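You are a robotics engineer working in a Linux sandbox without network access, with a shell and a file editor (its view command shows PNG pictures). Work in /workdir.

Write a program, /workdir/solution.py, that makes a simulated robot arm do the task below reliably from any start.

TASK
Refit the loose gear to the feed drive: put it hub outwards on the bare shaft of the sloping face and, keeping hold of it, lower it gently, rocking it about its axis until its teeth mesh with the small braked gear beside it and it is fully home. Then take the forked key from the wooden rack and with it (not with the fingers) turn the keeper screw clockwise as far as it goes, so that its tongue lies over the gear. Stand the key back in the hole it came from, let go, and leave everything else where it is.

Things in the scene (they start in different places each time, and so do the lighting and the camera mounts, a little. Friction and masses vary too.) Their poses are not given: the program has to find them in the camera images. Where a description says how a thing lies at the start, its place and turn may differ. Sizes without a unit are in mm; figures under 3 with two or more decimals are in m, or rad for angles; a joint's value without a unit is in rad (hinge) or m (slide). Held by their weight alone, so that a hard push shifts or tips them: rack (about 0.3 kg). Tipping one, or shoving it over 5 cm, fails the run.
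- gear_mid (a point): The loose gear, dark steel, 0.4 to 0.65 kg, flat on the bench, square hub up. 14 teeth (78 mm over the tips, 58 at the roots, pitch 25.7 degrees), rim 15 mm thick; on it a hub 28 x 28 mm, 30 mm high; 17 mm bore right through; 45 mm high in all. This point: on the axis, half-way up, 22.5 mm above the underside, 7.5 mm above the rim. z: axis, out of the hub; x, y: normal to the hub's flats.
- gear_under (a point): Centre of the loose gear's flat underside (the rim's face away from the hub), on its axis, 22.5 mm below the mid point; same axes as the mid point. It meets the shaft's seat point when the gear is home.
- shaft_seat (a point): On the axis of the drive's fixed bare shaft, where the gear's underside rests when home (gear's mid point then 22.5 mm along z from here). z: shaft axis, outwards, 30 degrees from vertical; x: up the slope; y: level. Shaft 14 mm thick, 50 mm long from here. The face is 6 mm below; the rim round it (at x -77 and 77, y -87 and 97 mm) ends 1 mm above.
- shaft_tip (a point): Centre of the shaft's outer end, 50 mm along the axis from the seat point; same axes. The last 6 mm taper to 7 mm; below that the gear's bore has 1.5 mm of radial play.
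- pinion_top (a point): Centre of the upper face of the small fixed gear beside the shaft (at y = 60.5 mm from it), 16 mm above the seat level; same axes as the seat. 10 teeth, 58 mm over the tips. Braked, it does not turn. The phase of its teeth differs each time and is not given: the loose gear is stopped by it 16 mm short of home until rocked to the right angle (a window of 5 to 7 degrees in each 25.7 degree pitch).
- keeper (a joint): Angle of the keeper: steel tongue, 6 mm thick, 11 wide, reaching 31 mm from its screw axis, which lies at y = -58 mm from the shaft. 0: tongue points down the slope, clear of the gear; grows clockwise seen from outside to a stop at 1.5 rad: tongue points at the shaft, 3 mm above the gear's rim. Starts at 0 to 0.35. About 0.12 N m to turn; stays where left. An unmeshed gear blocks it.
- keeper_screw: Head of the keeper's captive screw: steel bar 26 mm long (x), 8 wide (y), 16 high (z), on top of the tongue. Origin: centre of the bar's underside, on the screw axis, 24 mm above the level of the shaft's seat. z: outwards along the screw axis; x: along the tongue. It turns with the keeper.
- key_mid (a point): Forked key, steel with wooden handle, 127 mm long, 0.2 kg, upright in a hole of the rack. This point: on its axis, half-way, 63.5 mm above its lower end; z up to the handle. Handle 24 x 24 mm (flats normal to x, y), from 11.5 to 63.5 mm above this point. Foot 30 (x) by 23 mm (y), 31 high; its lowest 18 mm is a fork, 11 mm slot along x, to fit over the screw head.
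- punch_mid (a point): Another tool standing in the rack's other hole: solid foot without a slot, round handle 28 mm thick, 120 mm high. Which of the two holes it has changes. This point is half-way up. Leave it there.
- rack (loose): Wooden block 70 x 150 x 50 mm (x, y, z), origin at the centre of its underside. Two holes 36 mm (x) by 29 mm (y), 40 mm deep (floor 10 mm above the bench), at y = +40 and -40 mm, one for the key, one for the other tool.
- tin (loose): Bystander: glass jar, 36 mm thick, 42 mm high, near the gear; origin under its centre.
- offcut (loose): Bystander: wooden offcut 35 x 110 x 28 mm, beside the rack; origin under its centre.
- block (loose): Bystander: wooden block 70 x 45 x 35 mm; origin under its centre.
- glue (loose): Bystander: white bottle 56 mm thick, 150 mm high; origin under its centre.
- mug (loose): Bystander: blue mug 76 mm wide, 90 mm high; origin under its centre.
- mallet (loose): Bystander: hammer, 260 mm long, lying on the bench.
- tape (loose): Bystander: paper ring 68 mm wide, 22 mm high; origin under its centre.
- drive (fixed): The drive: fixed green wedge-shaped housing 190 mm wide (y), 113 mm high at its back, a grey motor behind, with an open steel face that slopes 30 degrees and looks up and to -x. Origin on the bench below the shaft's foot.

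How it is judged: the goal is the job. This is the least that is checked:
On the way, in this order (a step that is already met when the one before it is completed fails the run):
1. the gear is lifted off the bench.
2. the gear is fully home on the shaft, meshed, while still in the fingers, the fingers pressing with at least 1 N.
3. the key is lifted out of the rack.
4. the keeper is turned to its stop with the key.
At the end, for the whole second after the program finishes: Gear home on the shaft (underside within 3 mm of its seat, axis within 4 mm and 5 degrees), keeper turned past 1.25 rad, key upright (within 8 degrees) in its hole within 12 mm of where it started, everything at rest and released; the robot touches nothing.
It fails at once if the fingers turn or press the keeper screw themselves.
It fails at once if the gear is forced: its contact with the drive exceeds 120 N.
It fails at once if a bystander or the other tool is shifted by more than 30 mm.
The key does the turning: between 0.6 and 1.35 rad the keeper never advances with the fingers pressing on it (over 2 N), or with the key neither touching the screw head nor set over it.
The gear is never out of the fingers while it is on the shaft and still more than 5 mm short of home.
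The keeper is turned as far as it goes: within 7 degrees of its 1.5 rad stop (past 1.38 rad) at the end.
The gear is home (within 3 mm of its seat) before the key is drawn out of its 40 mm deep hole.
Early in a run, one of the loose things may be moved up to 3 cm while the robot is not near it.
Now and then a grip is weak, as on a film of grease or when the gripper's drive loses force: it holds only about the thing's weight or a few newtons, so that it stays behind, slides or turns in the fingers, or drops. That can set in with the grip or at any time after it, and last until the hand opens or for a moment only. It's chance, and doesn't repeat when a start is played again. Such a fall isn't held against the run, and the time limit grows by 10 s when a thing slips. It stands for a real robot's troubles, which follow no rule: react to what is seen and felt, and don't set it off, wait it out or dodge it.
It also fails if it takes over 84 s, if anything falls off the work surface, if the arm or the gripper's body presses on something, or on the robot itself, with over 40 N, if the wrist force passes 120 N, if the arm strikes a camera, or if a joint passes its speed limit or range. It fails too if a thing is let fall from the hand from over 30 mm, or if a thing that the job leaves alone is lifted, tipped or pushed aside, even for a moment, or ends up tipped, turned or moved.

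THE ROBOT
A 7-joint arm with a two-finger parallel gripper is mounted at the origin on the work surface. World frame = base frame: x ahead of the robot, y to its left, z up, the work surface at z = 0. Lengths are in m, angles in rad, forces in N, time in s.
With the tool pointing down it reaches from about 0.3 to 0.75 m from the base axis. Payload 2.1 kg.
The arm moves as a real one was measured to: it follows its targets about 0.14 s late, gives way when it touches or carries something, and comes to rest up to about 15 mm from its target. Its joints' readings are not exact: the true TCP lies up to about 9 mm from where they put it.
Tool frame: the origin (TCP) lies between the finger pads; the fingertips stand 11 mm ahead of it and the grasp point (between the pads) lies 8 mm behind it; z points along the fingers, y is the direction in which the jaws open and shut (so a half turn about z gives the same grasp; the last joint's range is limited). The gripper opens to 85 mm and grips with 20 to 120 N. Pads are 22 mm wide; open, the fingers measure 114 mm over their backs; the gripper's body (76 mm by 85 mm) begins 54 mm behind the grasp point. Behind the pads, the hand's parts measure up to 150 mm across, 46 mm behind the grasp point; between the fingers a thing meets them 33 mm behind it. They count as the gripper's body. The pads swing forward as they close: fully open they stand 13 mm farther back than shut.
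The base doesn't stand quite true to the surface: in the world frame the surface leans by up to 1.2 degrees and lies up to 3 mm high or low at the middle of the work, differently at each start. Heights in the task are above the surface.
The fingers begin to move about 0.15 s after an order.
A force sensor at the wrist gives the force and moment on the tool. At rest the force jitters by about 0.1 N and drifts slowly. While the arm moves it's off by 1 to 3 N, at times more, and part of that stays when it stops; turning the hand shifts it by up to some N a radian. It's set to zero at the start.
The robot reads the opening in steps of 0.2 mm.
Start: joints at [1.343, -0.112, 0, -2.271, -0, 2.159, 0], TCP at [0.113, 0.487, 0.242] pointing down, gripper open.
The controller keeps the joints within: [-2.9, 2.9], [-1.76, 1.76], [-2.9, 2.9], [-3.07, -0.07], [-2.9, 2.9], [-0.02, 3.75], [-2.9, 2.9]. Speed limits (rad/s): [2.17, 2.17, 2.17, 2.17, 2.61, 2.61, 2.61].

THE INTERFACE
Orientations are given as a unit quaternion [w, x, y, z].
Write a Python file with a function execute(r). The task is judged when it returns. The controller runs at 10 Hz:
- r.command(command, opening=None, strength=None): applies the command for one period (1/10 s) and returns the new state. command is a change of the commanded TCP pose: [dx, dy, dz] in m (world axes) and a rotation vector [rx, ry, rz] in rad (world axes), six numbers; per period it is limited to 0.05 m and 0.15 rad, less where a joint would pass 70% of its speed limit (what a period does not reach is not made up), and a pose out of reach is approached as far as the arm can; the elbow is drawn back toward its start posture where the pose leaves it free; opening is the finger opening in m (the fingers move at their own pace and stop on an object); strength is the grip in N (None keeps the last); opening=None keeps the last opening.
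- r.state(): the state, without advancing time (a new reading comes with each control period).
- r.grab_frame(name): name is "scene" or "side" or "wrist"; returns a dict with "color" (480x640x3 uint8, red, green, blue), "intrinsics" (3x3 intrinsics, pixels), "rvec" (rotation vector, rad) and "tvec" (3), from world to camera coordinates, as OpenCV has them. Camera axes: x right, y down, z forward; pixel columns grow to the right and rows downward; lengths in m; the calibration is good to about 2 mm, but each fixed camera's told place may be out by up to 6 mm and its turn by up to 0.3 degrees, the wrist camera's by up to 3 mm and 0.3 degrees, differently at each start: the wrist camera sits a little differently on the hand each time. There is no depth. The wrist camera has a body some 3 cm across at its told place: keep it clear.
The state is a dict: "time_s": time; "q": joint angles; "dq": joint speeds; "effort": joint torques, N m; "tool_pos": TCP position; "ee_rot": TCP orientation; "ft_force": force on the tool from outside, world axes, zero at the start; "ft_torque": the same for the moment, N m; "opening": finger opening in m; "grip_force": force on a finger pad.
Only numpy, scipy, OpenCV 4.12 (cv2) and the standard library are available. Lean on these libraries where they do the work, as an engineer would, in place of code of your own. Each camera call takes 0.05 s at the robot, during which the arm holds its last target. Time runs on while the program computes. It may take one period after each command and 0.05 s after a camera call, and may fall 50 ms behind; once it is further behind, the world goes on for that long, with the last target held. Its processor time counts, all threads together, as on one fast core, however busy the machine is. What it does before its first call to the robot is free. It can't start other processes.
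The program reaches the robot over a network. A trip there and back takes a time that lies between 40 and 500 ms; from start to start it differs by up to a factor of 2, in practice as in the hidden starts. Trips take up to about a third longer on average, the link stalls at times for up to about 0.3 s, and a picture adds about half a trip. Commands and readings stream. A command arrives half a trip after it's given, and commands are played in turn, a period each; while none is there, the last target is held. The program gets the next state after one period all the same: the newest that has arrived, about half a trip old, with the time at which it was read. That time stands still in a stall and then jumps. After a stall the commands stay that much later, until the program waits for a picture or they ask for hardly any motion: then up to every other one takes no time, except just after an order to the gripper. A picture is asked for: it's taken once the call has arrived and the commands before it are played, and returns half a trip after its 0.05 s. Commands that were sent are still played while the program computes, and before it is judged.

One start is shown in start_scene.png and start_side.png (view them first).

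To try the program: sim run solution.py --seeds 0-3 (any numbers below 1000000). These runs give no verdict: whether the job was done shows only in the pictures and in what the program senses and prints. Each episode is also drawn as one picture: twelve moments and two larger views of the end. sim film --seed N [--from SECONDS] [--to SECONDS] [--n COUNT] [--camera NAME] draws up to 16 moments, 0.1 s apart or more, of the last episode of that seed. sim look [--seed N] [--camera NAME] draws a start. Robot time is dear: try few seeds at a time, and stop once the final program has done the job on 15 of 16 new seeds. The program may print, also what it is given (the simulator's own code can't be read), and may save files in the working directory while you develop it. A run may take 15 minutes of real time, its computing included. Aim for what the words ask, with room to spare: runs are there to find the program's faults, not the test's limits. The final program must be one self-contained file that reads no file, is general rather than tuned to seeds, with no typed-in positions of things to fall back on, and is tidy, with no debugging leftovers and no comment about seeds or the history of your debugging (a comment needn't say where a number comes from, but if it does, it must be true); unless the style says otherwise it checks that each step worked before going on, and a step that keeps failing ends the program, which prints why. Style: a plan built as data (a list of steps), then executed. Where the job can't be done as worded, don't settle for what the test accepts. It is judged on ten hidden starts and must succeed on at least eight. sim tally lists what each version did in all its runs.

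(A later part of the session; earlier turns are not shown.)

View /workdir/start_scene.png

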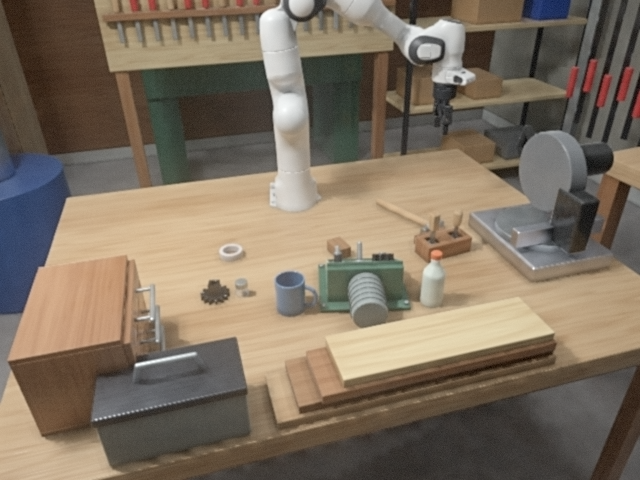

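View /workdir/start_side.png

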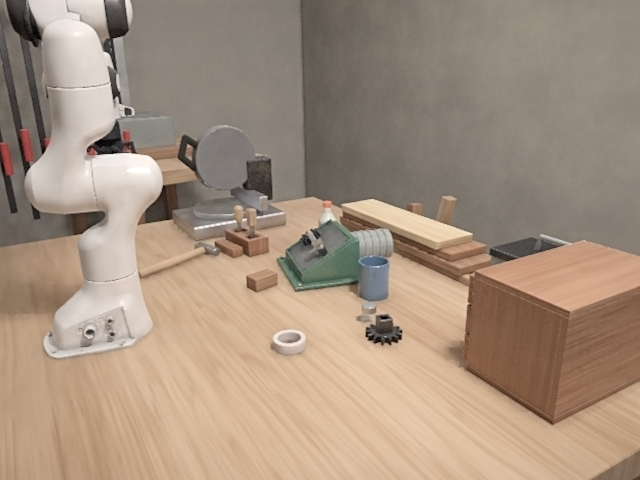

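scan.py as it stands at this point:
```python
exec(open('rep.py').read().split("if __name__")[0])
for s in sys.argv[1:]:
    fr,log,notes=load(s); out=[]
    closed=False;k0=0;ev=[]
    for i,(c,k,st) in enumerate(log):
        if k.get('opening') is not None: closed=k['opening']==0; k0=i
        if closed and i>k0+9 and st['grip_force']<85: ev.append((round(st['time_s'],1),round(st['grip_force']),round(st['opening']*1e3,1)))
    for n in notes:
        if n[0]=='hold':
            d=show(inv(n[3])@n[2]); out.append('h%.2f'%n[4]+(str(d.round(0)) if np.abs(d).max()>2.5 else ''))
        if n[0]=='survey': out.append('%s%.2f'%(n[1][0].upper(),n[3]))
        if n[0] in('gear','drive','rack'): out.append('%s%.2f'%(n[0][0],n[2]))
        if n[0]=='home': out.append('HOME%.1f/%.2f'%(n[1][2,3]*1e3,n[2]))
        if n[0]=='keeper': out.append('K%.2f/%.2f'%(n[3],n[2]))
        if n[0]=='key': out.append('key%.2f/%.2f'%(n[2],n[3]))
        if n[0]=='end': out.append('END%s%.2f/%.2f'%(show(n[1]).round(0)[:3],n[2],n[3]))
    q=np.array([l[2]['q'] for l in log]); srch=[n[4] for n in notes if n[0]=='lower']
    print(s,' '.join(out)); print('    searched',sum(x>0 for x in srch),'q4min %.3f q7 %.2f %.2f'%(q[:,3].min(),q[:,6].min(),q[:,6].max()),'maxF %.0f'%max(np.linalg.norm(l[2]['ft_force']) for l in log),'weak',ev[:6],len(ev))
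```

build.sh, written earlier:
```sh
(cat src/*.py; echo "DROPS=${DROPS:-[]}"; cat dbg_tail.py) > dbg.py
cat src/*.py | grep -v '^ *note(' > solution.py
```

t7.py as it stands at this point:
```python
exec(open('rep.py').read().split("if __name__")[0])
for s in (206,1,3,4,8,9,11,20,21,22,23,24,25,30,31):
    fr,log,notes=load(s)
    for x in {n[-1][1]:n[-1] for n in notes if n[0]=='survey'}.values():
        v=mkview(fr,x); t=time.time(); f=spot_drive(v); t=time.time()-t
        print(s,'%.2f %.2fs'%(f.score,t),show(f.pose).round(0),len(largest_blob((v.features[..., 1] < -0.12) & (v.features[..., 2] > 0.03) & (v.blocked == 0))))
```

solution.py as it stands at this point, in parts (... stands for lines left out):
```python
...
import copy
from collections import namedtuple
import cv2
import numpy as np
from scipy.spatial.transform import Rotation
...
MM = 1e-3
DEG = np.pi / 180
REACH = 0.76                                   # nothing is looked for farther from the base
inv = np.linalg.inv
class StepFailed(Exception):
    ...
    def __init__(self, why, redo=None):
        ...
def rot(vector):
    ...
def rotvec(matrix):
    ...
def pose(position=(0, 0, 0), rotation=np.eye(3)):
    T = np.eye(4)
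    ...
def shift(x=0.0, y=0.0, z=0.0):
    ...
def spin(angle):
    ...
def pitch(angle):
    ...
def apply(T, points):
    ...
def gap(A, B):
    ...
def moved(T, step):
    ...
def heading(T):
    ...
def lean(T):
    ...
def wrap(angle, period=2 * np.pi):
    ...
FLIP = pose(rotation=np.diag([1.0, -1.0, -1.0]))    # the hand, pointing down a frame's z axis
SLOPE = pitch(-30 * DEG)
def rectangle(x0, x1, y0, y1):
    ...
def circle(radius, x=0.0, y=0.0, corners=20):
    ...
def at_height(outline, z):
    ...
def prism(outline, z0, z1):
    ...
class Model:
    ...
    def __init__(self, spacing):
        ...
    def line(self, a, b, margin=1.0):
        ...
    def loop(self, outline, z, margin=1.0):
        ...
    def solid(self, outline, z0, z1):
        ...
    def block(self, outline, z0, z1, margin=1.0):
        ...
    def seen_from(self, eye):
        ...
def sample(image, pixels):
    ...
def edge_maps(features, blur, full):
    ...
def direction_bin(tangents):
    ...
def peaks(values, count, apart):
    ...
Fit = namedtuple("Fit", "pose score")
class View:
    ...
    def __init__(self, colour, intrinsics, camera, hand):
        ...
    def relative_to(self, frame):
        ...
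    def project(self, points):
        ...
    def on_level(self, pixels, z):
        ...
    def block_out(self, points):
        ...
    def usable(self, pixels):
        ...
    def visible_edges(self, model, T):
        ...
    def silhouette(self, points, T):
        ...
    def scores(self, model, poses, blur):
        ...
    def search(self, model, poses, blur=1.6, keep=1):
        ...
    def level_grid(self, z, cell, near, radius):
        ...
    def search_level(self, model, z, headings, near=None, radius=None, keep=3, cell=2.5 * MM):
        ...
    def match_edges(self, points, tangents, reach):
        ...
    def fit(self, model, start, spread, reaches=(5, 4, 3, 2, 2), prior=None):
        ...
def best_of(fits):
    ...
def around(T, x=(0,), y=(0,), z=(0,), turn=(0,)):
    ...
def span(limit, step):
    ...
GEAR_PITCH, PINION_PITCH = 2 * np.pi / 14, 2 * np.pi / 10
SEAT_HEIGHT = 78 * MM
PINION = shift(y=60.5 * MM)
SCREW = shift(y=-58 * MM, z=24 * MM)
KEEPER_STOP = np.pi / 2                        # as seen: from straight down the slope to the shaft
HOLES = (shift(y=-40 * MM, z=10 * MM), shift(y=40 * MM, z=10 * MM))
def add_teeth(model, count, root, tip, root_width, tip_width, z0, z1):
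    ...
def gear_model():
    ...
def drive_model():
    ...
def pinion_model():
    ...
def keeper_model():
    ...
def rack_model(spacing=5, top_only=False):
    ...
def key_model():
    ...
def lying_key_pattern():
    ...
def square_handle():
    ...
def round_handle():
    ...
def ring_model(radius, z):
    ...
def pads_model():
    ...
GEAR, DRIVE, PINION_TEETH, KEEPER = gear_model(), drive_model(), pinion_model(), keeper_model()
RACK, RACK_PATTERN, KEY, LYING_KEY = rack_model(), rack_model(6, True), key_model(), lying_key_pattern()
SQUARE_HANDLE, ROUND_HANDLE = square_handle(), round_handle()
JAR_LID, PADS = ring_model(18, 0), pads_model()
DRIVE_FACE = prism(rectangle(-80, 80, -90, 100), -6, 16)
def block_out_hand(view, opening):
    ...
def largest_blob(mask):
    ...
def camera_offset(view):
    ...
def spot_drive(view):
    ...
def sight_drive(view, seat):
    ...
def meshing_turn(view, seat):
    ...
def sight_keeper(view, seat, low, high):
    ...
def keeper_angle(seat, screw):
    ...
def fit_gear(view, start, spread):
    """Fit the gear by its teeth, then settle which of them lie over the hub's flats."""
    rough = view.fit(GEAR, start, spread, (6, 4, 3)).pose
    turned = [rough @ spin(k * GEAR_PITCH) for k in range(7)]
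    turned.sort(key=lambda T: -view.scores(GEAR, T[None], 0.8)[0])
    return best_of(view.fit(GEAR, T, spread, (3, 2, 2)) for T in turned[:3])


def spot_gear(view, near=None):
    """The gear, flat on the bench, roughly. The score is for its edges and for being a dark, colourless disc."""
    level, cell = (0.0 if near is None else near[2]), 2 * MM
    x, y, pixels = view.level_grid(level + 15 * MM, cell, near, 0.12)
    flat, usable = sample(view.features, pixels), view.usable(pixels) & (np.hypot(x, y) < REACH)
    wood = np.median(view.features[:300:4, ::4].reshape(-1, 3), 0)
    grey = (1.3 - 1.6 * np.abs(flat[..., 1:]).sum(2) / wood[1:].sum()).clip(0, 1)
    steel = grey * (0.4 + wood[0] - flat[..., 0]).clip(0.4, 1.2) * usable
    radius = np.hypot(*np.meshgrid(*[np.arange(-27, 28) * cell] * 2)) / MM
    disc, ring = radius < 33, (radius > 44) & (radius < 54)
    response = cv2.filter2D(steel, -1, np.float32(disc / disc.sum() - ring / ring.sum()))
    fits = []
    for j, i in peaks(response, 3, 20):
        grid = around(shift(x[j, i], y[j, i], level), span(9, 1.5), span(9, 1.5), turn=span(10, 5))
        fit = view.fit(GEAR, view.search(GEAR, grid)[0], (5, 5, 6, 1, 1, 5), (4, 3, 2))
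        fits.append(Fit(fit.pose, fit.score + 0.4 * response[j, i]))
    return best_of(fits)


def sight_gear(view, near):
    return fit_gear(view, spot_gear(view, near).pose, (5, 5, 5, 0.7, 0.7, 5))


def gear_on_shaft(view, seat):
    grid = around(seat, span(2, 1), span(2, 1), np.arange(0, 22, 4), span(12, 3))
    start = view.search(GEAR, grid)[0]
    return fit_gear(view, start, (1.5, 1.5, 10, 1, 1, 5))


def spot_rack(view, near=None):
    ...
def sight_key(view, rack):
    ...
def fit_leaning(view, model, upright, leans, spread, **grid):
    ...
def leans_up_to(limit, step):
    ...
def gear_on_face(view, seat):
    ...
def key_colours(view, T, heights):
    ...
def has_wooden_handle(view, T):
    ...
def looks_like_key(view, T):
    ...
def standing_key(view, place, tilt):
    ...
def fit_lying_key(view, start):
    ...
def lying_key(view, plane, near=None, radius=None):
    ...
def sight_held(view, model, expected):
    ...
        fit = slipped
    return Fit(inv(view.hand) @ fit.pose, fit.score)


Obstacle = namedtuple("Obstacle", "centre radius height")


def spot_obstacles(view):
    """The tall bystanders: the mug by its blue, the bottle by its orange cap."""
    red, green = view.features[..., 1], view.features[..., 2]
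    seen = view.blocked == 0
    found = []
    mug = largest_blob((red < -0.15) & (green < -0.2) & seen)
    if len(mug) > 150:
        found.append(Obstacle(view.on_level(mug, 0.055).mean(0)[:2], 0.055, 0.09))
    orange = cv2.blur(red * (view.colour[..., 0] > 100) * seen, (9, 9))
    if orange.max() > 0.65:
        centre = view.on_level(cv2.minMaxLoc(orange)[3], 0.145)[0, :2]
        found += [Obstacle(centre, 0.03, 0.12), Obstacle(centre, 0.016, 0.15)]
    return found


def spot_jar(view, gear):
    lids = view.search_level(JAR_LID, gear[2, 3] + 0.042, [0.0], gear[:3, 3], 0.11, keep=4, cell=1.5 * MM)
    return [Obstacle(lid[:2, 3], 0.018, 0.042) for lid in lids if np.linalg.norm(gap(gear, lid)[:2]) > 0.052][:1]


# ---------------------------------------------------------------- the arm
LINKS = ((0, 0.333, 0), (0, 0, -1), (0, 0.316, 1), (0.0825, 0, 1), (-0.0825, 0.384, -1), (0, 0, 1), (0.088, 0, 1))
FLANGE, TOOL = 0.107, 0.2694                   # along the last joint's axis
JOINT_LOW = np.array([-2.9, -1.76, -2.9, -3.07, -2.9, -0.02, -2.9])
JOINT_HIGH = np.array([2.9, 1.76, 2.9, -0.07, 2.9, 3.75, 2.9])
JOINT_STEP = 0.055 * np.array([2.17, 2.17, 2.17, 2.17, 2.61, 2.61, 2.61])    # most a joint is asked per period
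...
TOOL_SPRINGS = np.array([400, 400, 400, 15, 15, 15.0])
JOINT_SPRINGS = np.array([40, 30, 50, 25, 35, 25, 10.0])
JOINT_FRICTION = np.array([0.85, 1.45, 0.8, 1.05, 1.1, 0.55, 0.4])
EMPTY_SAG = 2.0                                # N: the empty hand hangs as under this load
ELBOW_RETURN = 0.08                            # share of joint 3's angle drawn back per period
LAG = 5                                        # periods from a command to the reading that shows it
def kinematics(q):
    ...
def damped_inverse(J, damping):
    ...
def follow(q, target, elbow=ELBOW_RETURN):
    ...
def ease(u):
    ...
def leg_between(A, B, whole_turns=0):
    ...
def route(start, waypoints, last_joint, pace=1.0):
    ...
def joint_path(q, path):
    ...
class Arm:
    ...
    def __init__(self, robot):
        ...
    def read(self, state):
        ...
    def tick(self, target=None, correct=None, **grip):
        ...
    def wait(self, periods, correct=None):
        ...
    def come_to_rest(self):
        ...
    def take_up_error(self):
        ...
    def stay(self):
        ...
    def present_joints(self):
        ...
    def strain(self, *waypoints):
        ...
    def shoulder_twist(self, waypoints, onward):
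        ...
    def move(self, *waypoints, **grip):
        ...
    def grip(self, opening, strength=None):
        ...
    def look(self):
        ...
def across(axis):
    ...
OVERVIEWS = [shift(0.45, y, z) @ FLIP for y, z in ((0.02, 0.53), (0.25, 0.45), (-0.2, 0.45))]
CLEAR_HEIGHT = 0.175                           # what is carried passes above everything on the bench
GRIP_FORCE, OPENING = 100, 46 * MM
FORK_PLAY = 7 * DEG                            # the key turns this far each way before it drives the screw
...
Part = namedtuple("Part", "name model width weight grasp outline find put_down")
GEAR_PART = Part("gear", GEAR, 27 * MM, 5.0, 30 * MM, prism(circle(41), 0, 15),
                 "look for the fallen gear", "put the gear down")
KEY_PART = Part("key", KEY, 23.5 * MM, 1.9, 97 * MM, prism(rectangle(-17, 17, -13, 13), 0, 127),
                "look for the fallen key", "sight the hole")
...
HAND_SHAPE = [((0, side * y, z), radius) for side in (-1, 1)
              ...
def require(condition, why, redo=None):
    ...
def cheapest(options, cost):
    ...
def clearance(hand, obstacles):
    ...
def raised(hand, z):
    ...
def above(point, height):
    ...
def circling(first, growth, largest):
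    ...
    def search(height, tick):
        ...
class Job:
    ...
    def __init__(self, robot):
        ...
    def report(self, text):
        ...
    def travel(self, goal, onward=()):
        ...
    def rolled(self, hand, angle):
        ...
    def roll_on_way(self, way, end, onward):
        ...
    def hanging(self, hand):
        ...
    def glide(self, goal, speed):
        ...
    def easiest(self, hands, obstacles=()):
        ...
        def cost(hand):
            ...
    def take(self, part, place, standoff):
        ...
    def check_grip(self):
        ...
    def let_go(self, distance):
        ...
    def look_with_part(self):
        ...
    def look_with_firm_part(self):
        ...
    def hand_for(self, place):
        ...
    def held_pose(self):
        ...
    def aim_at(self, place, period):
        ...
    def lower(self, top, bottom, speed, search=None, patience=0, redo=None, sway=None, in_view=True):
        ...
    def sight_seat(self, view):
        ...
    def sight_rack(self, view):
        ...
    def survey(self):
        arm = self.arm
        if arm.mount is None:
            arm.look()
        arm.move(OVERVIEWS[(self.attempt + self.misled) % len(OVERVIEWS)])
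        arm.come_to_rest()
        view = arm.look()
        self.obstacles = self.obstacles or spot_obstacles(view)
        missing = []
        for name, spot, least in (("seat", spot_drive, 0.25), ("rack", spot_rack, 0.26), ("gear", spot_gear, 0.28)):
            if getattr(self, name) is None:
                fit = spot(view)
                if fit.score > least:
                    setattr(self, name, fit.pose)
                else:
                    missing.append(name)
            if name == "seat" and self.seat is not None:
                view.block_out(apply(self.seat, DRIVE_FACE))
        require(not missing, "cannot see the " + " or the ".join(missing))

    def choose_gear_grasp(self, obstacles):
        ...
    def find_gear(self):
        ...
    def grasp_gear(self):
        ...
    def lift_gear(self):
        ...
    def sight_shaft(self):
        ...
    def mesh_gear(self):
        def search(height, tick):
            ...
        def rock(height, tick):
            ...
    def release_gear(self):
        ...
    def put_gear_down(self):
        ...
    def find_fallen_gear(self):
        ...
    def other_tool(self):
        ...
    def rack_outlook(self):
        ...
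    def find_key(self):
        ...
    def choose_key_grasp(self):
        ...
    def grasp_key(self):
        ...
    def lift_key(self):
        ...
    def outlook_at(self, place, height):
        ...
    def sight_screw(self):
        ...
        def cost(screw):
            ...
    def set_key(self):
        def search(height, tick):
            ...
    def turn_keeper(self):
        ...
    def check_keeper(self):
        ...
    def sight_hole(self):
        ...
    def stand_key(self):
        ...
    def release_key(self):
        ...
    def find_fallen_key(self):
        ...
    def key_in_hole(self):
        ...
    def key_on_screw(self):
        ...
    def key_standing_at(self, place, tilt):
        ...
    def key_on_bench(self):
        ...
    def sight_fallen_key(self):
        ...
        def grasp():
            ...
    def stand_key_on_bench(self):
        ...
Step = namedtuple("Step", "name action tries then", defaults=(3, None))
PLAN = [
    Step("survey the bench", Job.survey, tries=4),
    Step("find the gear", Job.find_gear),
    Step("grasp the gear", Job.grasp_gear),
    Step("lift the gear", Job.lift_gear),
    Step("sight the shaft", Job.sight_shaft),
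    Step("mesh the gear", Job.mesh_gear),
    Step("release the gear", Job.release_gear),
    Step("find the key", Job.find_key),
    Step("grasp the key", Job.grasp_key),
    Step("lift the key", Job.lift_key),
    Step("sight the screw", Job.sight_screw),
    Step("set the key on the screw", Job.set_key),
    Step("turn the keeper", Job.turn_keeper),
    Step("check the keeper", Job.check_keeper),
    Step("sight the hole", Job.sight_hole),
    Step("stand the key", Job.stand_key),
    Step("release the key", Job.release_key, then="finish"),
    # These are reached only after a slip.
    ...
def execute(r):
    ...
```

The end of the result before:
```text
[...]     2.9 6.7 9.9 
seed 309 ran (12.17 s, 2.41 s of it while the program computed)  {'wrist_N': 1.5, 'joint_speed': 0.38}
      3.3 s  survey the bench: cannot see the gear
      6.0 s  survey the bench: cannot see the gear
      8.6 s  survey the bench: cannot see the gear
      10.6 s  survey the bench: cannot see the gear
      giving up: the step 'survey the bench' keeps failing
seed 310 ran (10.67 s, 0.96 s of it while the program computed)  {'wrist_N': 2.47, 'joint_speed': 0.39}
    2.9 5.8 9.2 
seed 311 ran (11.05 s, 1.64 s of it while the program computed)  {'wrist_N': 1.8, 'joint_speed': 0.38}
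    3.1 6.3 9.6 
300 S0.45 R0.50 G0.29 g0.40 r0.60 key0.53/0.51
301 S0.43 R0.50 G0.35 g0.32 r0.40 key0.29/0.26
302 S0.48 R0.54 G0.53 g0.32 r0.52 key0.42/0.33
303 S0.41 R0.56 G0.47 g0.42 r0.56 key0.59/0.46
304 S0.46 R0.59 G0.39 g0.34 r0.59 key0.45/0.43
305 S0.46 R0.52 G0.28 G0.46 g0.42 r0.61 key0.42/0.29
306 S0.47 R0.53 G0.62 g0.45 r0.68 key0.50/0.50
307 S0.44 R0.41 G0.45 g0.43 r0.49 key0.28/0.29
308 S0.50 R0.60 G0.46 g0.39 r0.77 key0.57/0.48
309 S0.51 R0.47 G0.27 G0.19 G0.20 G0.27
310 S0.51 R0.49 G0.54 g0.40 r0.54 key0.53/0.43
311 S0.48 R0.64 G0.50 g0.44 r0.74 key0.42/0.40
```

```bash
cd /workdir && cat > t7.py <<'P'
exec(open('rep.py').read().split("if __name__")[0])
ims=[]
for s in (300,301,305,309,304):
    fr,log,notes=load(s)
    for n in notes:
        if n[0]=='survey' and n[1]=='gear': print(s,show(n[2]).round(0),n[3]); ims.append(draw(mkview(fr,n[-1]),[(ring_model(50,0),n[2])],1))
tile(ims,3)
P
python3 t7.py
```

View /workdir/m.png

```text
300 [ 451. -351.   -2.    0.   -0.   -2.] 0.2898058374104482
301 [ 503. -196.    0.    0.    0.    9.] 0.3515753031496767
305 [ 550. -215.   -3.    1.   -1.   11.] 0.2796780981658026
305 [ 548. -212.   -3.    1.   -0.   11.] 0.461251528053306
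309 [508. 312.   0.   0.  -0.   5.] 0.26517689788233134
309 [ 632. -109.    1.   -0.    0.   -0.] 0.19448044135114959
309 [ 635. -294.    3.    0.    0.  -11.] 0.20144741618555134
309 [509. 312.  -0.   0.  -0.   5.] 0.2710396917582082
304 [500. 252.  -0.   0.   1.   8.] 0.39115732167525025
```

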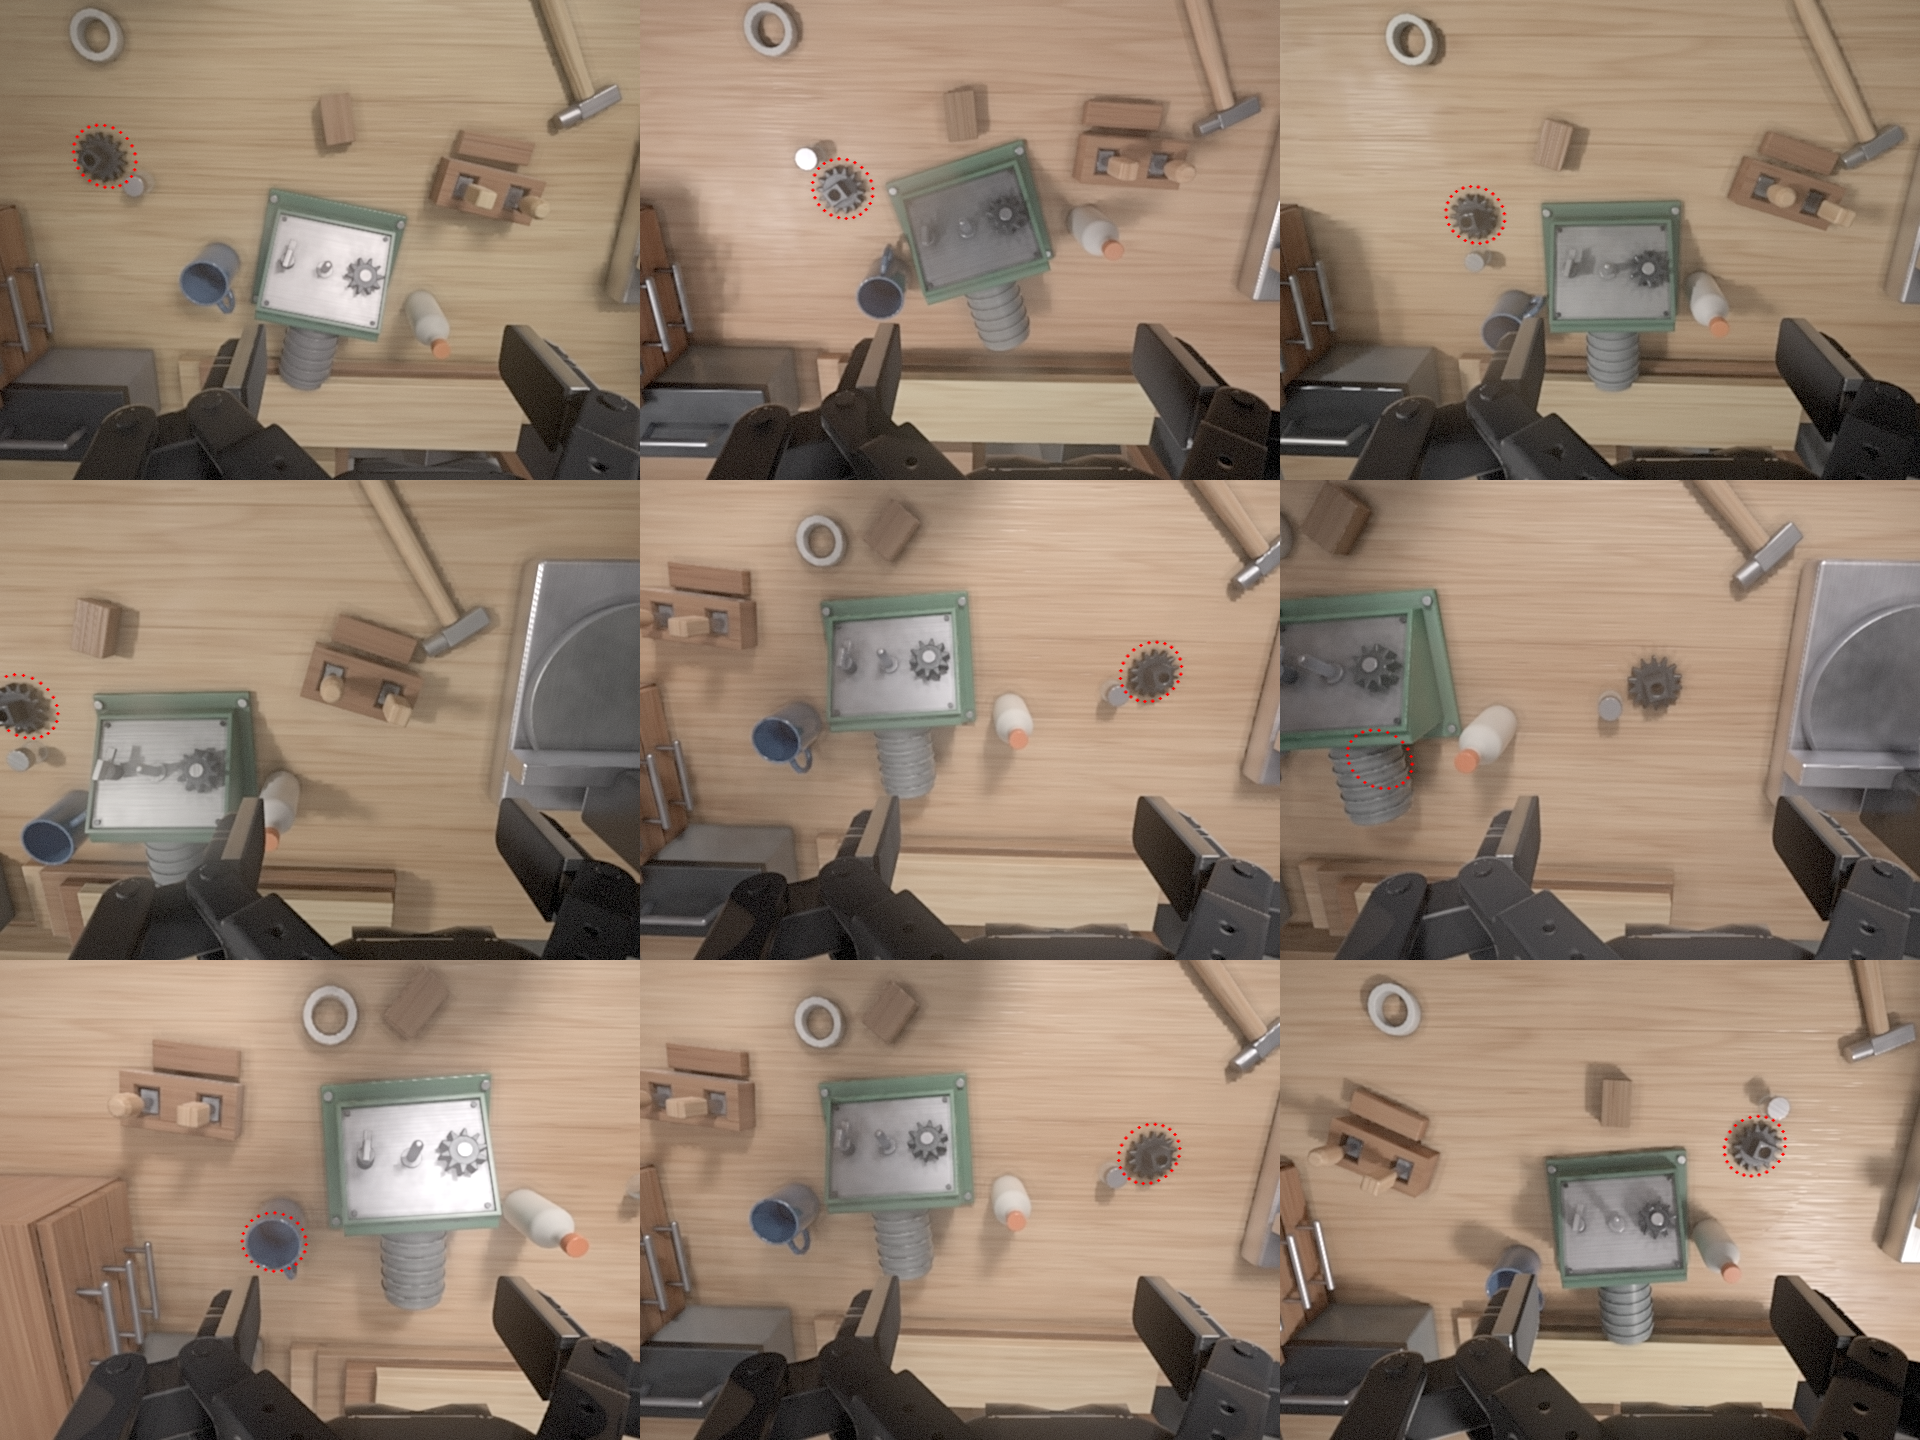

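```bash
cd /workdir && cat > t7.py <<'P'
exec(open('rep.py').read().split("if __name__")[0])
TRUE={309:(.508,.312)}
def maps(view,near=None):
    level, cell = (0.0 if near is None else near[2]), 1.5 * MM
    x, y, pixels = view.level_grid(level + 12 * MM, cell, near, 0.12)
    flat, usable = sample(view.features, pixels), view.usable(pixels) & (np.hypot(x, y) < REACH)
    u,v=np.meshgrid(*[np.arange(-36, 37) * cell/MM] * 2); radius=np.hypot(u,v); ang=np.arctan2(v,u)
    disc, ring = radius < 30, (radius > 44) & (radius < 54)
    wood = np.median(view.features[:300:4, ::4].reshape(-1, 3), 0)
    k=np.float32(ring / ring.sum()-disc / disc.sum())
    dark=cv2.filter2D(flat[...,0],-1,k); chroma=cv2.filter2D(np.abs(flat[...,1:]).sum(2),-1,k)/wood[1:].sum()
    teeth=(radius>30)&(radius<39); m=flat[...,0]+0.5*flat[...,1:].sum(2)
    K=teeth*np.exp(14j*ang)/teeth.sum()
    h=np.hypot(cv2.filter2D(m,-1,np.float32(K.real)),cv2.filter2D(m,-1,np.float32(K.imag)))
    return x,y,usable,dark,chroma,h
for s in (206,1,3,4,8,9,11,20,21,22,23,924,25,30,31,*range(300,312)):
    fr,log,notes=load(s); g=[n[1][:2,3] for n in notes if n[0]=='gear']; g=np.array(TRUE.get(s) or (g[0] if g else [n[2][:2,3] for n in notes if n[0]=='survey' and n[1]=='gear'][0])); seat=[n[2] for n in notes if n[0]=='survey' and n[1]=='seat'][-1]
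    for xx in list({n[-1][1]:n[-1] for n in notes if n[0]=='survey'}.values())[:3]:
        v=mkview(fr,xx); v.block_out(apply(seat,DRIVE_FACE)); x,y,u,d,c,h=maps(v); near=(np.hypot(x-g[0],y-g[1])<.012)&u; far=(np.hypot(x-g[0],y-g[1])>.06)&u
        r=h*(d+c).clip(0)
        o=[]
        for m in (near,far):
            if m.any(): j=np.argmax(r*m); o+=[r.flat[j]*10,d.flat[j],c.flat[j],h.flat[j]*10]
            else: o+=[0]*4
        print(s,np.array(o[:4]),np.array(o[4:]),'ratio %.1f'%(o[0]/o[4]), 'off %.0f'%(1e3*np.hypot(x-g[0],y-g[1]).flat[np.argmax(r*u)]))
P
python3 t7.py
```

```text
206 [0.49 0.5  0.68 0.42] [0.13 0.05 0.44 0.26] ratio 3.8 off 3
206 [1.1  0.55 0.67 0.91] [0.15 0.1  0.44 0.27] ratio 7.5 off 2
206 [0.25 0.4  0.65 0.24] [0.11 0.07 0.56 0.18] ratio 2.2 off 4
1 [0.97 0.76 0.85 0.6 ] [ 0.12 -0.01  0.35  0.34] ratio 8.2 off 9
3 [1.2  0.82 0.79 0.74] [0.14 0.11 0.38 0.3 ] ratio 8.3 off 8
3 [0 0 0 0] [0.12 0.02 0.35 0.32] ratio 0.0 off 688
4 [1.18 0.86 0.74 0.74] [0.16 0.1  0.53 0.26] ratio 7.3 off 6
8 [1.34 0.84 0.82 0.81] [0.29 0.06 0.53 0.49] ratio 4.7 off 2
9 [0.56 0.61 0.54 0.49] [0.06 0.21 0.17 0.15] ratio 9.9 off 6
9 [0.47 0.53 0.51 0.45] [0.1  0.18 0.2  0.27] ratio 4.5 off 2
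9 [0 0 0 0] [0.07 0.24 0.16 0.18] ratio 0.0 off 303
11 [0.94 0.9  0.75 0.57] [0.11 0.32 0.24 0.2 ] ratio 8.5 off 12
20 [1.   0.72 0.89 0.62] [0.1  0.07 0.33 0.24] ratio 10.4 off 6
21 [1.   0.87 0.76 0.62] [0.26 0.16 0.54 0.37] ratio 3.9 off 8
22 [1.34 0.61 0.75 0.98] [0.23 0.15 0.44 0.38] ratio 5.9 off 4
23 [0.93 0.69 0.8  0.63] [ 0.36 -0.02  0.69  0.54] ratio 2.6 off 8
924 [1.16 0.88 0.86 0.67] [0.12 0.15 0.39 0.22] ratio 9.6 off 7
25 [1.27 1.03 0.76 0.71] [0.25 0.22 0.54 0.33] ratio 5.2 off 4
30 [1.18 0.82 0.84 0.71] [0.19 0.32 0.21 0.37] ratio 6.1 off 7
31 [1.11 0.87 0.81 0.66] [0.16 0.02 0.52 0.29] ratio 7.0 off 8
300 [0.46 0.56 0.49 0.44] [0.1  0.2  0.58 0.13] ratio 4.7 off 11
301 [0.44 0.43 0.56 0.45] [0.1  0.28 0.33 0.17] ratio 4.3 off 10
302 [0.84 0.71 0.78 0.56] [0.07 0.07 0.49 0.12] ratio 12.3 off 3
303 [1.05 0.8  0.8  0.65] [0.16 0.08 0.43 0.31] ratio 6.5 off 7
304 [0.58 0.62 0.45 0.54] [0.12 0.21 0.53 0.17] ratio 4.7 off 1
305 [0.31 0.58 0.35 0.34] [0.09 0.13 0.45 0.16] ratio 3.5 off 8
305 [0.24 0.48 0.33 0.29] [0.12 0.23 0.32 0.22] ratio 1.9 off 8
306 [1.01 0.84 1.   0.55] [0.22 0.11 0.46 0.38] ratio 4.6 off 12
307 [1.09 0.79 0.49 0.85] [0.21 0.1  0.48 0.37] ratio 5.1 off 12
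308 [0.55 0.45 0.51 0.57] [0.16 0.06 0.5  0.29] ratio 3.4 off 5
309 [0.35 0.57 0.48 0.33] [0.09 0.09 0.34 0.22] ratio 3.7 off 4
309 [0.32 0.51 0.57 0.3 ] [0.1  0.1  0.43 0.19] ratio 3.3 off 2
309 [0 0 0 0] [0.08 0.39 0.22 0.14] ratio 0.0 off 618
310 [1.   0.61 0.93 0.65] [0.24 0.04 0.53 0.42] ratio 4.2 off 3
311 [0.89 0.73 0.79 0.58] [0.29 0.17 0.49 0.44] ratio 3.0 off 5
```

```bash
cd /workdir && python3 - <<'P'
exec(open('ed.py').read())
between(c,"def spot_gear","def gear_on_shaft",'''def toothed_discs(view, near=None):
    """Likely places for the gear, flat on the bench: darker and greyer than the wood, with 14 teeth round it."""
    level, cell = (0.0 if near is None else near[2]), 1.5
    x, y, pixels = view.level_grid(level + 12 * MM, cell * MM, near, 0.14)
    flat = sample(view.features, pixels)
    wood = np.median(view.features[:300:4, ::4, 1:].sum(2))
    brightness, colour = flat[..., 0], np.abs(flat[..., 1:]).sum(2) / wood
    u, v = np.meshgrid(*[span(54, cell)] * 2)
    radius = np.hypot(u, v)
    disc, teeth, surround = (zone / zone.sum() for zone in (radius < 30, abs(radius - 34.5) < 4.5, abs(radius - 49) < 5))
    darker, greyer = (cv2.filter2D(image, -1, np.float32(surround - disc)).clip(0) for image in (brightness, colour))
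    waves = [cv2.filter2D(brightness + 0.3 * colour, -1, np.float32(teeth * wave(14 * np.arctan2(v, u))))
             for wave in (np.cos, np.sin)]
    response = np.cbrt(darker * greyer * np.hypot(*waves)) * (view.usable(pixels) & (np.hypot(x, y) < REACH))
    return [Fit(shift(x[j, i], y[j, i], level), response[j, i]) for j, i in peaks(response, 2, 25)]


def spot_gear(view):
    return toothed_discs(view)[0]


def sight_gear(view, near):
    fits = []
    for disc in toothed_discs(view, near):
        start = view.search(GEAR, around(disc.pose, span(9, 1.5), span(9, 1.5), (-5, 5), span(10, 5)))[0]
        fits.append(view.fit(GEAR, start, (5, 5, 6, 1, 1, 5), (4, 3, 2)))
    return fit_gear(view, best_of(fits).pose, (5, 5, 5, 0.7, 0.7, 5))


''')
P
cat > t7.py <<'P'
exec(open('rep.py').read().split("if __name__")[0])
TRUE={309:(.508,.312)}
for s in (206,1,3,4,8,9,11,20,21,22,23,924,25,30,31,*range(300,312)):
    fr,log,notes=load(s); g=[n[1][:2,3] for n in notes if n[0]=='gear']; g=np.array(TRUE.get(s) or (g[0] if g else [n[2][:2,3] for n in notes if n[0]=='survey' and n[1]=='gear'][0])); seat=[n[2] for n in notes if n[0]=='survey' and n[1]=='seat'][-1]
    o=[]
    for xx in list({n[-1][1]:n[-1] for n in notes if n[0]=='survey'}.values())[:3]:
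        v=mkview(fr,xx); v.block_out(apply(seat,DRIVE_FACE)); t=time.time(); f=toothed_discs(v); t=time.time()-t; o.append('%.2f (%.2f) off %.0f %.1fs |'%(f[0].score,f[1].score,1e3*np.linalg.norm(f[0].pose[:2,3]-g),t))
    for n in [n for n in notes if n[0]=='gear'][:1]:
        v=mkview(fr,n[-1]); f=sight_gear(v,np.r_[n[1][:2,3]+[.02,.01],0]); o.append('close %.2f->%.2f %s'%(n[2],f.score,show(inv(n[1])@f.pose).round(1)))
    print(s,*o)
P
python3 t7.py
```

```text
206 0.24 (0.10) off 1 0.5s | 0.32 (0.12) off 2 0.3s | 0.18 (0.10) off 3 0.2s |
1 0.34 (0.09) off 9 0.4s | close 0.35->0.35 [-0.2  0.2 -0.4  1.2  0.2 -0.2]
3 0.37 (0.10) off 8 0.4s | 0.09 (0.09) off 557 0.4s | close 0.41->0.41 [ 0.  -0.  -0.1 -0.1 -0.1  0. ]
4 0.36 (0.12) off 6 0.4s | close 0.39->0.39 [-0.1 -0.  -0.   0.   0.1  0.1]
8 0.38 (0.13) off 2 0.4s | close 0.44->0.44 [-0.1  0.   0.   0.2  0.4 -0.1]
9 0.26 (0.09) off 4 0.4s | 0.23 (0.10) off 2 0.4s | 0.09 (0.09) off 313 0.4s | close 0.36->0.36 [ 0.  -0.  -0.1  0.  -0.  -0. ]
11 0.34 (0.10) off 12 0.4s | close 0.44->0.44 [ 0.  -0.   0.1 -0.  -0.   0. ]
20 0.34 (0.10) off 7 0.4s | close 0.36->0.36 [ 0.  -0.   0.1 -0.  -0.1  0. ]
21 0.35 (0.13) off 7 0.4s | close 0.41->0.40 [-0.  0.  0.  0. -0.  0.]
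22 0.36 (0.13) off 4 0.5s | close 0.47->0.47 [ 0.  -0.   0.1 -0.1 -0.1  0. ]
23 0.33 (0.16) off 8 0.4s | close 0.50->0.50 [-0.1  0.1 -0.   0.2  0.2 -0.2]
924 0.37 (0.09) off 7 0.4s | close 0.45->0.44 [-0.  -0.   0.1 -0.1  0.   0. ]
25 0.38 (0.14) off 4 0.4s | close 0.42->0.43 [-0.1  0.1  0.3  0.   0.2 -0. ]
30 0.37 (0.13) off 7 0.3s | close 0.44->0.44 [-0.  -0.  -0.1  0.1  0.1 -0. ]
31 0.36 (0.10) off 8 0.4s | close 0.42->0.42 [-0.   0.1  0.1  0.2 -0.3  0.1]
300 0.23 (0.11) off 11 0.3s | close 0.40->0.40 [ 0.   0.   0.2 -0.  -0.1  0. ]
301 0.22 (0.12) off 10 0.3s | close 0.32->0.32 [ 0.  -0.  -0.1  0.   0.1  0. ]
302 0.32 (0.08) off 3 0.4s | close 0.32->0.32 [ 0.  -0.   0.  -0.1 -0.1  0. ]
303 0.35 (0.12) off 7 0.4s | close 0.42->0.43 [-0.   0.  -0.1  0.1 -0.  -0. ]
304 0.25 (0.12) off 1 0.3s | close 0.34->0.34 [-0.1  0.1  0.   0.1  0.5  0. ]
305 0.19 (0.10) off 10 0.4s | 0.17 (0.12) off 8 0.4s | close 0.42->0.42 [ 0.  -0.  -0.2 -0.1  0.   0. ]
306 0.38 (0.11) off 12 0.4s | close 0.45->0.45 [-0. -0.  0. -0.  0. -0.]
307 0.33 (0.12) off 12 0.4s | close 0.43->0.42 [ 0.   0.1  0.2  0.3  0.2 -0.1]
308 0.24 (0.11) off 5 0.4s | close 0.39->0.39 [ 0.   0.  -0.   0.1 -0.1  0. ]
309 0.21 (0.09) off 4 0.4s | 0.20 (0.09) off 2 0.3s | 0.10 (0.08) off 612 0.3s |
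310 0.33 (0.10) off 3 0.4s | close 0.40->0.40 [-0.  -0.  -0.  -0.1  0.3 -0. ]
311 0.33 (0.14) off 5 0.3s | close 0.44->0.45 [-0.1 -0.1  0.3 -0.3 -0.1 -0. ]
```

```bash
cd /workdir && python3 - <<'P'
exec(open('ed.py').read())
sub(e,"spot_gear, 0.28)","spot_gear, 0.14)")
sub(c,'''    disc, teeth, surround = (zone / zone.sum() for zone in (radius < 30, abs(radius - 34.5) < 4.5, abs(radius - 49) < 5))
''','''    zones = radius < 30, abs(radius - 34.5) < 4.5, abs(radius - 49) < 5
    disc, teeth, surround = (zone / zone.sum() for zone in zones)
''')
P
cat > t7.py <<'P'
exec(open('rep.py').read().split("if __name__")[0])
for s in (206,1,3,4,8,9,11,20,21,22,23,924,25,30,31,*range(300,312)):
    fr,log,notes=load(s); o=[]
    for n in notes:
        if n[0]=='rack' or n[0]=='survey' and n[1]=='rack':
            v=mkview(fr,n[-1]); top=v.project(apply(n[-3], at_height(rectangle(-25, 25, -65, 65), 50) * MM)); o.append('%.2f/%.2f'%(np.median(sample(v.features, top[None])[0, :, 1]),n[-2]))
    v=mkview(fr,[n for n in notes if n[0]=='survey'][0][-1])
    print(s,*o,[ (x.centre.round(2).tolist(),x.height) for x in spot_obstacles(v)][:2], 'pads %.2f'%camera_offset(view(fr[0])).score)
P
python3 t7.py
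```

```text
206 0.49/0.48 [([0.73, -0.21], 0.09), ([0.7, 0.15], 0.12)] pads 0.76
1 0.53/0.44 0.41/0.52 0.53/0.51 [([0.72, -0.23], 0.09), ([0.61, 0.11], 0.12)] pads 0.84
3 0.46/0.23 0.46/0.53 0.40/0.60 0.38/0.62 [([0.66, -0.31], 0.09), ([0.64, 0.03], 0.12)] pads 0.83
4 0.53/0.52 0.43/0.48 0.51/0.48 [([0.69, -0.21], 0.09), ([0.77, 0.13], 0.12)] pads 0.77
8 0.49/0.56 0.43/0.57 0.49/0.55 0.51/0.57 [([0.63, -0.09], 0.09), ([0.53, 0.23], 0.12)] pads 0.87
9 0.18/0.16 0.08/0.27 0.48/0.36 0.44/0.45 0.50/0.46 [([0.78, -0.21], 0.09), ([0.69, 0.16], 0.12)] pads 0.75
11 0.55/0.59 0.48/0.56 0.53/0.58 0.53/0.60 [([0.51, -0.06], 0.09), ([0.58, 0.26], 0.12)] pads 0.80
20 0.49/0.48 0.40/0.56 0.51/0.58 0.50/0.52 [([0.61, -0.28], 0.09), ([0.62, 0.09], 0.12)] pads 0.77
21 0.55/0.54 0.46/0.58 0.52/0.52 0.46/0.52 [([0.64, -0.19], 0.09), ([0.54, -0.41], 0.12)] pads 0.84
22 0.50/0.55 0.39/0.61 0.49/0.62 0.36/0.64 [([0.61, -0.29], 0.09)] pads 0.75
23 0.48/0.54 0.35/0.55 [([0.67, -0.19], 0.09), ([0.76, 0.15], 0.12)] pads 0.77
924 0.47/0.64 0.42/0.63 [([0.62, -0.12], 0.09), ([0.65, 0.24], 0.12)] pads 0.80
25 0.48/0.57 0.39/0.58 0.46/0.61 0.48/0.58 [([0.55, -0.22], 0.09), ([0.59, 0.13], 0.12)] pads 0.78
30 0.50/0.69 0.40/0.75 0.53/0.74 0.40/0.68 [([0.65, -0.16], 0.09), ([0.63, 0.18], 0.12)] pads 0.72
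31 0.47/0.50 0.37/0.55 0.46/0.57 0.45/0.53 [([0.73, -0.22], 0.09), ([0.69, 0.14], 0.12)] pads 0.73
300 0.49/0.50 0.38/0.60 [([0.66, -0.2], 0.09), ([0.71, 0.17], 0.12)] pads 0.78
301 0.50/0.50 0.43/0.40 [([0.55, 0.2], 0.12), ([0.55, 0.2], 0.15)] pads 0.79
302 0.50/0.54 0.43/0.52 [([0.7, 0.19], 0.12), ([0.7, 0.19], 0.15)] pads 0.82
303 0.30/0.56 0.37/0.56 [([0.63, -0.19], 0.09)] pads 0.77
304 0.51/0.59 0.43/0.59 [([0.65, 0.18], 0.12), ([0.65, 0.18], 0.15)] pads 0.84
305 0.49/0.52 0.38/0.61 [([0.68, 0.17], 0.12), ([0.68, 0.17], 0.15)] pads 0.75
306 0.52/0.53 0.42/0.68 [([0.69, -0.19], 0.09), ([0.58, 0.13], 0.12)] pads 0.81
307 0.49/0.41 0.40/0.49 [([0.66, 0.22], 0.12), ([0.66, 0.22], 0.15)] pads 0.76
308 0.55/0.60 0.43/0.77 [([0.71, -0.2], 0.09), ([0.71, 0.17], 0.12)] pads 0.81
309 0.50/0.47 [([0.62, -0.3], 0.09), ([0.57, 0.08], 0.12)] pads 0.79
310 0.52/0.49 0.40/0.54 [([0.68, -0.15], 0.09), ([0.66, 0.2], 0.12)] pads 0.76
311 0.49/0.64 0.39/0.74 [([0.66, -0.21], 0.09), ([0.59, 0.15], 0.12)] pads 0.74
```

```bash
cd /workdir && cat > t7.py <<'P'
exec(open('rep.py').read().split("if __name__")[0])
for s in (206,1,3,4,8,9,11,20,21,22,23,924,25,30,31,*range(300,312)):
    fr,log,notes=load(s); seat=[n[2] for n in notes if n[0]=='survey' and n[1]=='seat'][-1]
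    v=mkview(fr,[n for n in notes if n[0]=='survey'][0][-1]); b,red,green=v.features.transpose(2,0,1); seen=v.blocked==0
    mug=largest_blob((red < -0.04) & (green < -0.1) & seen); m=apply(inv(seat@inv(SLOPE)),v.on_level(mug,.055).mean(0))[:2] if len(mug) else None
    wood=np.median(b[:300:4,::4]); o=cv2.blur(red*(b>wood-.3)*seen,(7,7)); p=cv2.minMaxLoc(o)[3]; c=apply(inv(seat@inv(SLOPE)),v.on_level(p,.145)[0])[:2]; mx=o.max(); cv2.circle(o,p,25,0,-1)
    print(s,len(mug),m,c,'%.2f %.2f  b %.2f'%(mx,o.max(),b[p[1],p[0]]-wood))
P
python3 t7.py
```

```text
206 933 [ 0.11 -0.18] [0.06 0.18] 0.83 0.53  b -0.22
1 2014 [ 0.09 -0.18] [0.1  0.18] 0.80 0.57  b -0.05
3 2177 [ 0.1  -0.18] [0.11 0.16] 0.80 0.44  b -0.04
4 1560 [ 0.1  -0.18] [0.1  0.17] 0.85 0.57  b -0.20
8 1724 [ 0.1  -0.17] [0.07 0.16] 0.81 0.49  b -0.13
9 238 [ 0.11 -0.22] [0.1  0.16] 0.82 0.52  b -0.07
11 2147 [ 0.07 -0.16] [0.1  0.16] 0.92 0.51  b -0.27
20 2062 [ 0.07 -0.18] [0.09 0.18] 0.73 0.54  b 0.01
21 1698 [ 0.08 -0.18] [-0.1  -0.38] 0.57 0.56  b -0.25
22 2121 [ 0.06 -0.19] [0.09 0.19] 0.60 0.51  b 0.11
23 1085 [ 0.11 -0.18] [0.11 0.18] 0.88 0.52  b -0.02
924 1876 [ 0.08 -0.19] [0.11 0.17] 0.72 0.50  b 0.01
25 1750 [ 0.1 -0.2] [0.1  0.16] 0.86 0.50  b -0.09
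30 1847 [ 0.07 -0.17] [0.07 0.17] 0.80 0.54  b -0.05
31 2045 [ 0.1  -0.18] [0.06 0.18] 0.90 0.41  b -0.09
300 1239 [ 0.08 -0.18] [0.06 0.19] 0.71 0.51  b -0.05
301 12 [ 0.02 -0.14] [0.07 0.18] 0.68 0.54  b -0.02
302 525 [ 0.09 -0.17] [0.1  0.18] 0.81 0.57  b 0.02
303 1839 [ 0.1  -0.17] [0.08 0.18] 0.56 0.45  b 0.11
304 0 None [0.06 0.15] 0.63 0.55  b 0.11
305 21 [ 0.07 -0.13] [0.07 0.16] 0.74 0.49  b -0.09
306 1947 [ 0.1  -0.18] [0.08 0.16] 0.87 0.56  b -0.02
307 142 [ 0.04 -0.14] [0.12 0.19] 0.88 0.50  b -0.13
308 768 [ 0.09 -0.19] [0.09 0.17] 0.77 0.56  b 0.03
309 1276 [ 0.12 -0.2 ] [0.1  0.18] 0.79 0.54  b 0.00
310 1312 [ 0.05 -0.18] [0.08 0.17] 0.75 0.54  b -0.03
311 1816 [ 0.11 -0.18] [0.1  0.19] 0.82 0.53  b -0.03
```

```bash
cd /workdir && python3 - <<'P'
exec(open('ed.py').read())
between(c,"def spot_obstacles","def spot_jar",'''def spot_obstacles(view):
    """The tall bystanders: the mug by its blue, the bottle by its bright orange cap."""
    brightness, red, green = view.features.transpose(2, 0, 1)
    seen = view.blocked == 0
    found = []
    mug = largest_blob((red < -0.04) & (green < -0.1) & seen)
    if len(mug) > 100:
        found.append(Obstacle(view.on_level(mug, 0.055).mean(0)[:2], 0.055, 0.09))
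    orange = cv2.blur(red * (brightness > np.median(brightness[:300]) - 0.3) * seen, (7, 7))
    if orange.max() > 0.59:
        centre = view.on_level(cv2.minMaxLoc(orange)[3], 0.145)[0, :2]
        found += [Obstacle(centre, 0.03, 0.12), Obstacle(centre, 0.016, 0.15)]
    return found


''')
P
sh build.sh; (cat dbg.py; echo 'PLAN[1]=PLAN[1]._replace(then="find the key"); PLAN[7]=PLAN[7]._replace(then="finish")') > dbg2.py
sh run2.sh 309,312-322 | grep -v 'gear is home' | grep -v '^ *$'; python3 scan.py 309 $(seq 312 322) | grep -v searched
```

```text
seed 309 ran (10.58 s, 1.17 s of it while the program computed)  {'wrist_N': 1.88, 'joint_speed': 0.38}
    2.9 5.8 9.1 
seed 312 ran (11.06 s, 0.9 s of it while the program computed)  {'wrist_N': 3.63, 'joint_speed': 0.37}
    3.3 6.4 9.6 
seed 313 ran (11.42 s, 1.14 s of it while the program computed)  {'wrist_N': 3.8, 'joint_speed': 0.46}
    2.9 6.3 9.9 
seed 314 ran (10.58 s, 1.19 s of it while the program computed)  {'wrist_N': 1.8, 'joint_speed': 0.38}
    2.9 6.0 9.1 
seed 315 ran (10.81 s, 1.05 s of it while the program computed)  {'wrist_N': 2.1, 'joint_speed': 0.38}
    3.0 6.0 9.3 
seed 316 ran (10.67 s, 1.23 s of it while the program computed)  {'wrist_N': 1.84, 'joint_speed': 0.38}
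    2.9 6.1 9.2 
seed 317 ran (10.8 s, 1.27 s of it while the program computed)  {'wrist_N': 1.86, 'joint_speed': 0.38}
    3.1 6.1 9.3 
seed 318 ran (10.77 s, 0.85 s of it while the program computed)  {'wrist_N': 3.61, 'joint_speed': 0.37}
    3.2 6.1 9.3 
seed 319 ran (10.71 s, 1.18 s of it while the program computed)  {'wrist_N': 1.81, 'joint_speed': 0.38}
    3.0 6.0 9.2 
seed 320 ran (11.4 s, 1.23 s of it while the program computed)  {'wrist_N': 3.01, 'joint_speed': 0.38}
    2.9 6.4 9.9 
seed 321 ran (10.03 s, 1.13 s of it while the program computed)  {'wrist_N': 1.67, 'joint_speed': 0.38}
    2.9 5.8 8.6 
seed 322 ran (10.63 s, 1.16 s of it while the program computed)  {'wrist_N': 1.7, 'joint_speed': 0.43}
    2.9 5.9 9.1 
309 S0.51 R0.47 G0.20 g0.39 r0.53 key0.58/0.38
312 S0.38 R0.47 G0.24 g0.38 r0.47 key0.37/0.37
313 S0.55 R0.53 G0.37 g0.45 r0.58 key0.50/0.32
314 S0.48 R0.68 G0.23 g0.37 r0.71 key0.38/0.35
315 S0.43 R0.58 G0.34 g0.40 r0.57 key0.27/0.19
316 S0.44 R0.53 G0.23 g0.34 r0.46 key0.40/0.32
317 S0.49 R0.41 G0.35 g0.42 r0.45 key0.49/0.47
318 S0.51 R0.47 G0.35 g0.44 r0.66 key0.45/0.49
319 S0.42 R0.51 G0.20 g0.41 r0.49 key0.38/0.33
320 S0.43 R0.53 G0.23 g0.38 r0.57 key0.44/0.40
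321 S0.42 R0.37 G0.21 g0.38 r0.51 key0.25/0.31
322 S0.50 R0.43 G0.36 g0.42 r0.47 key0.58/0.54
```

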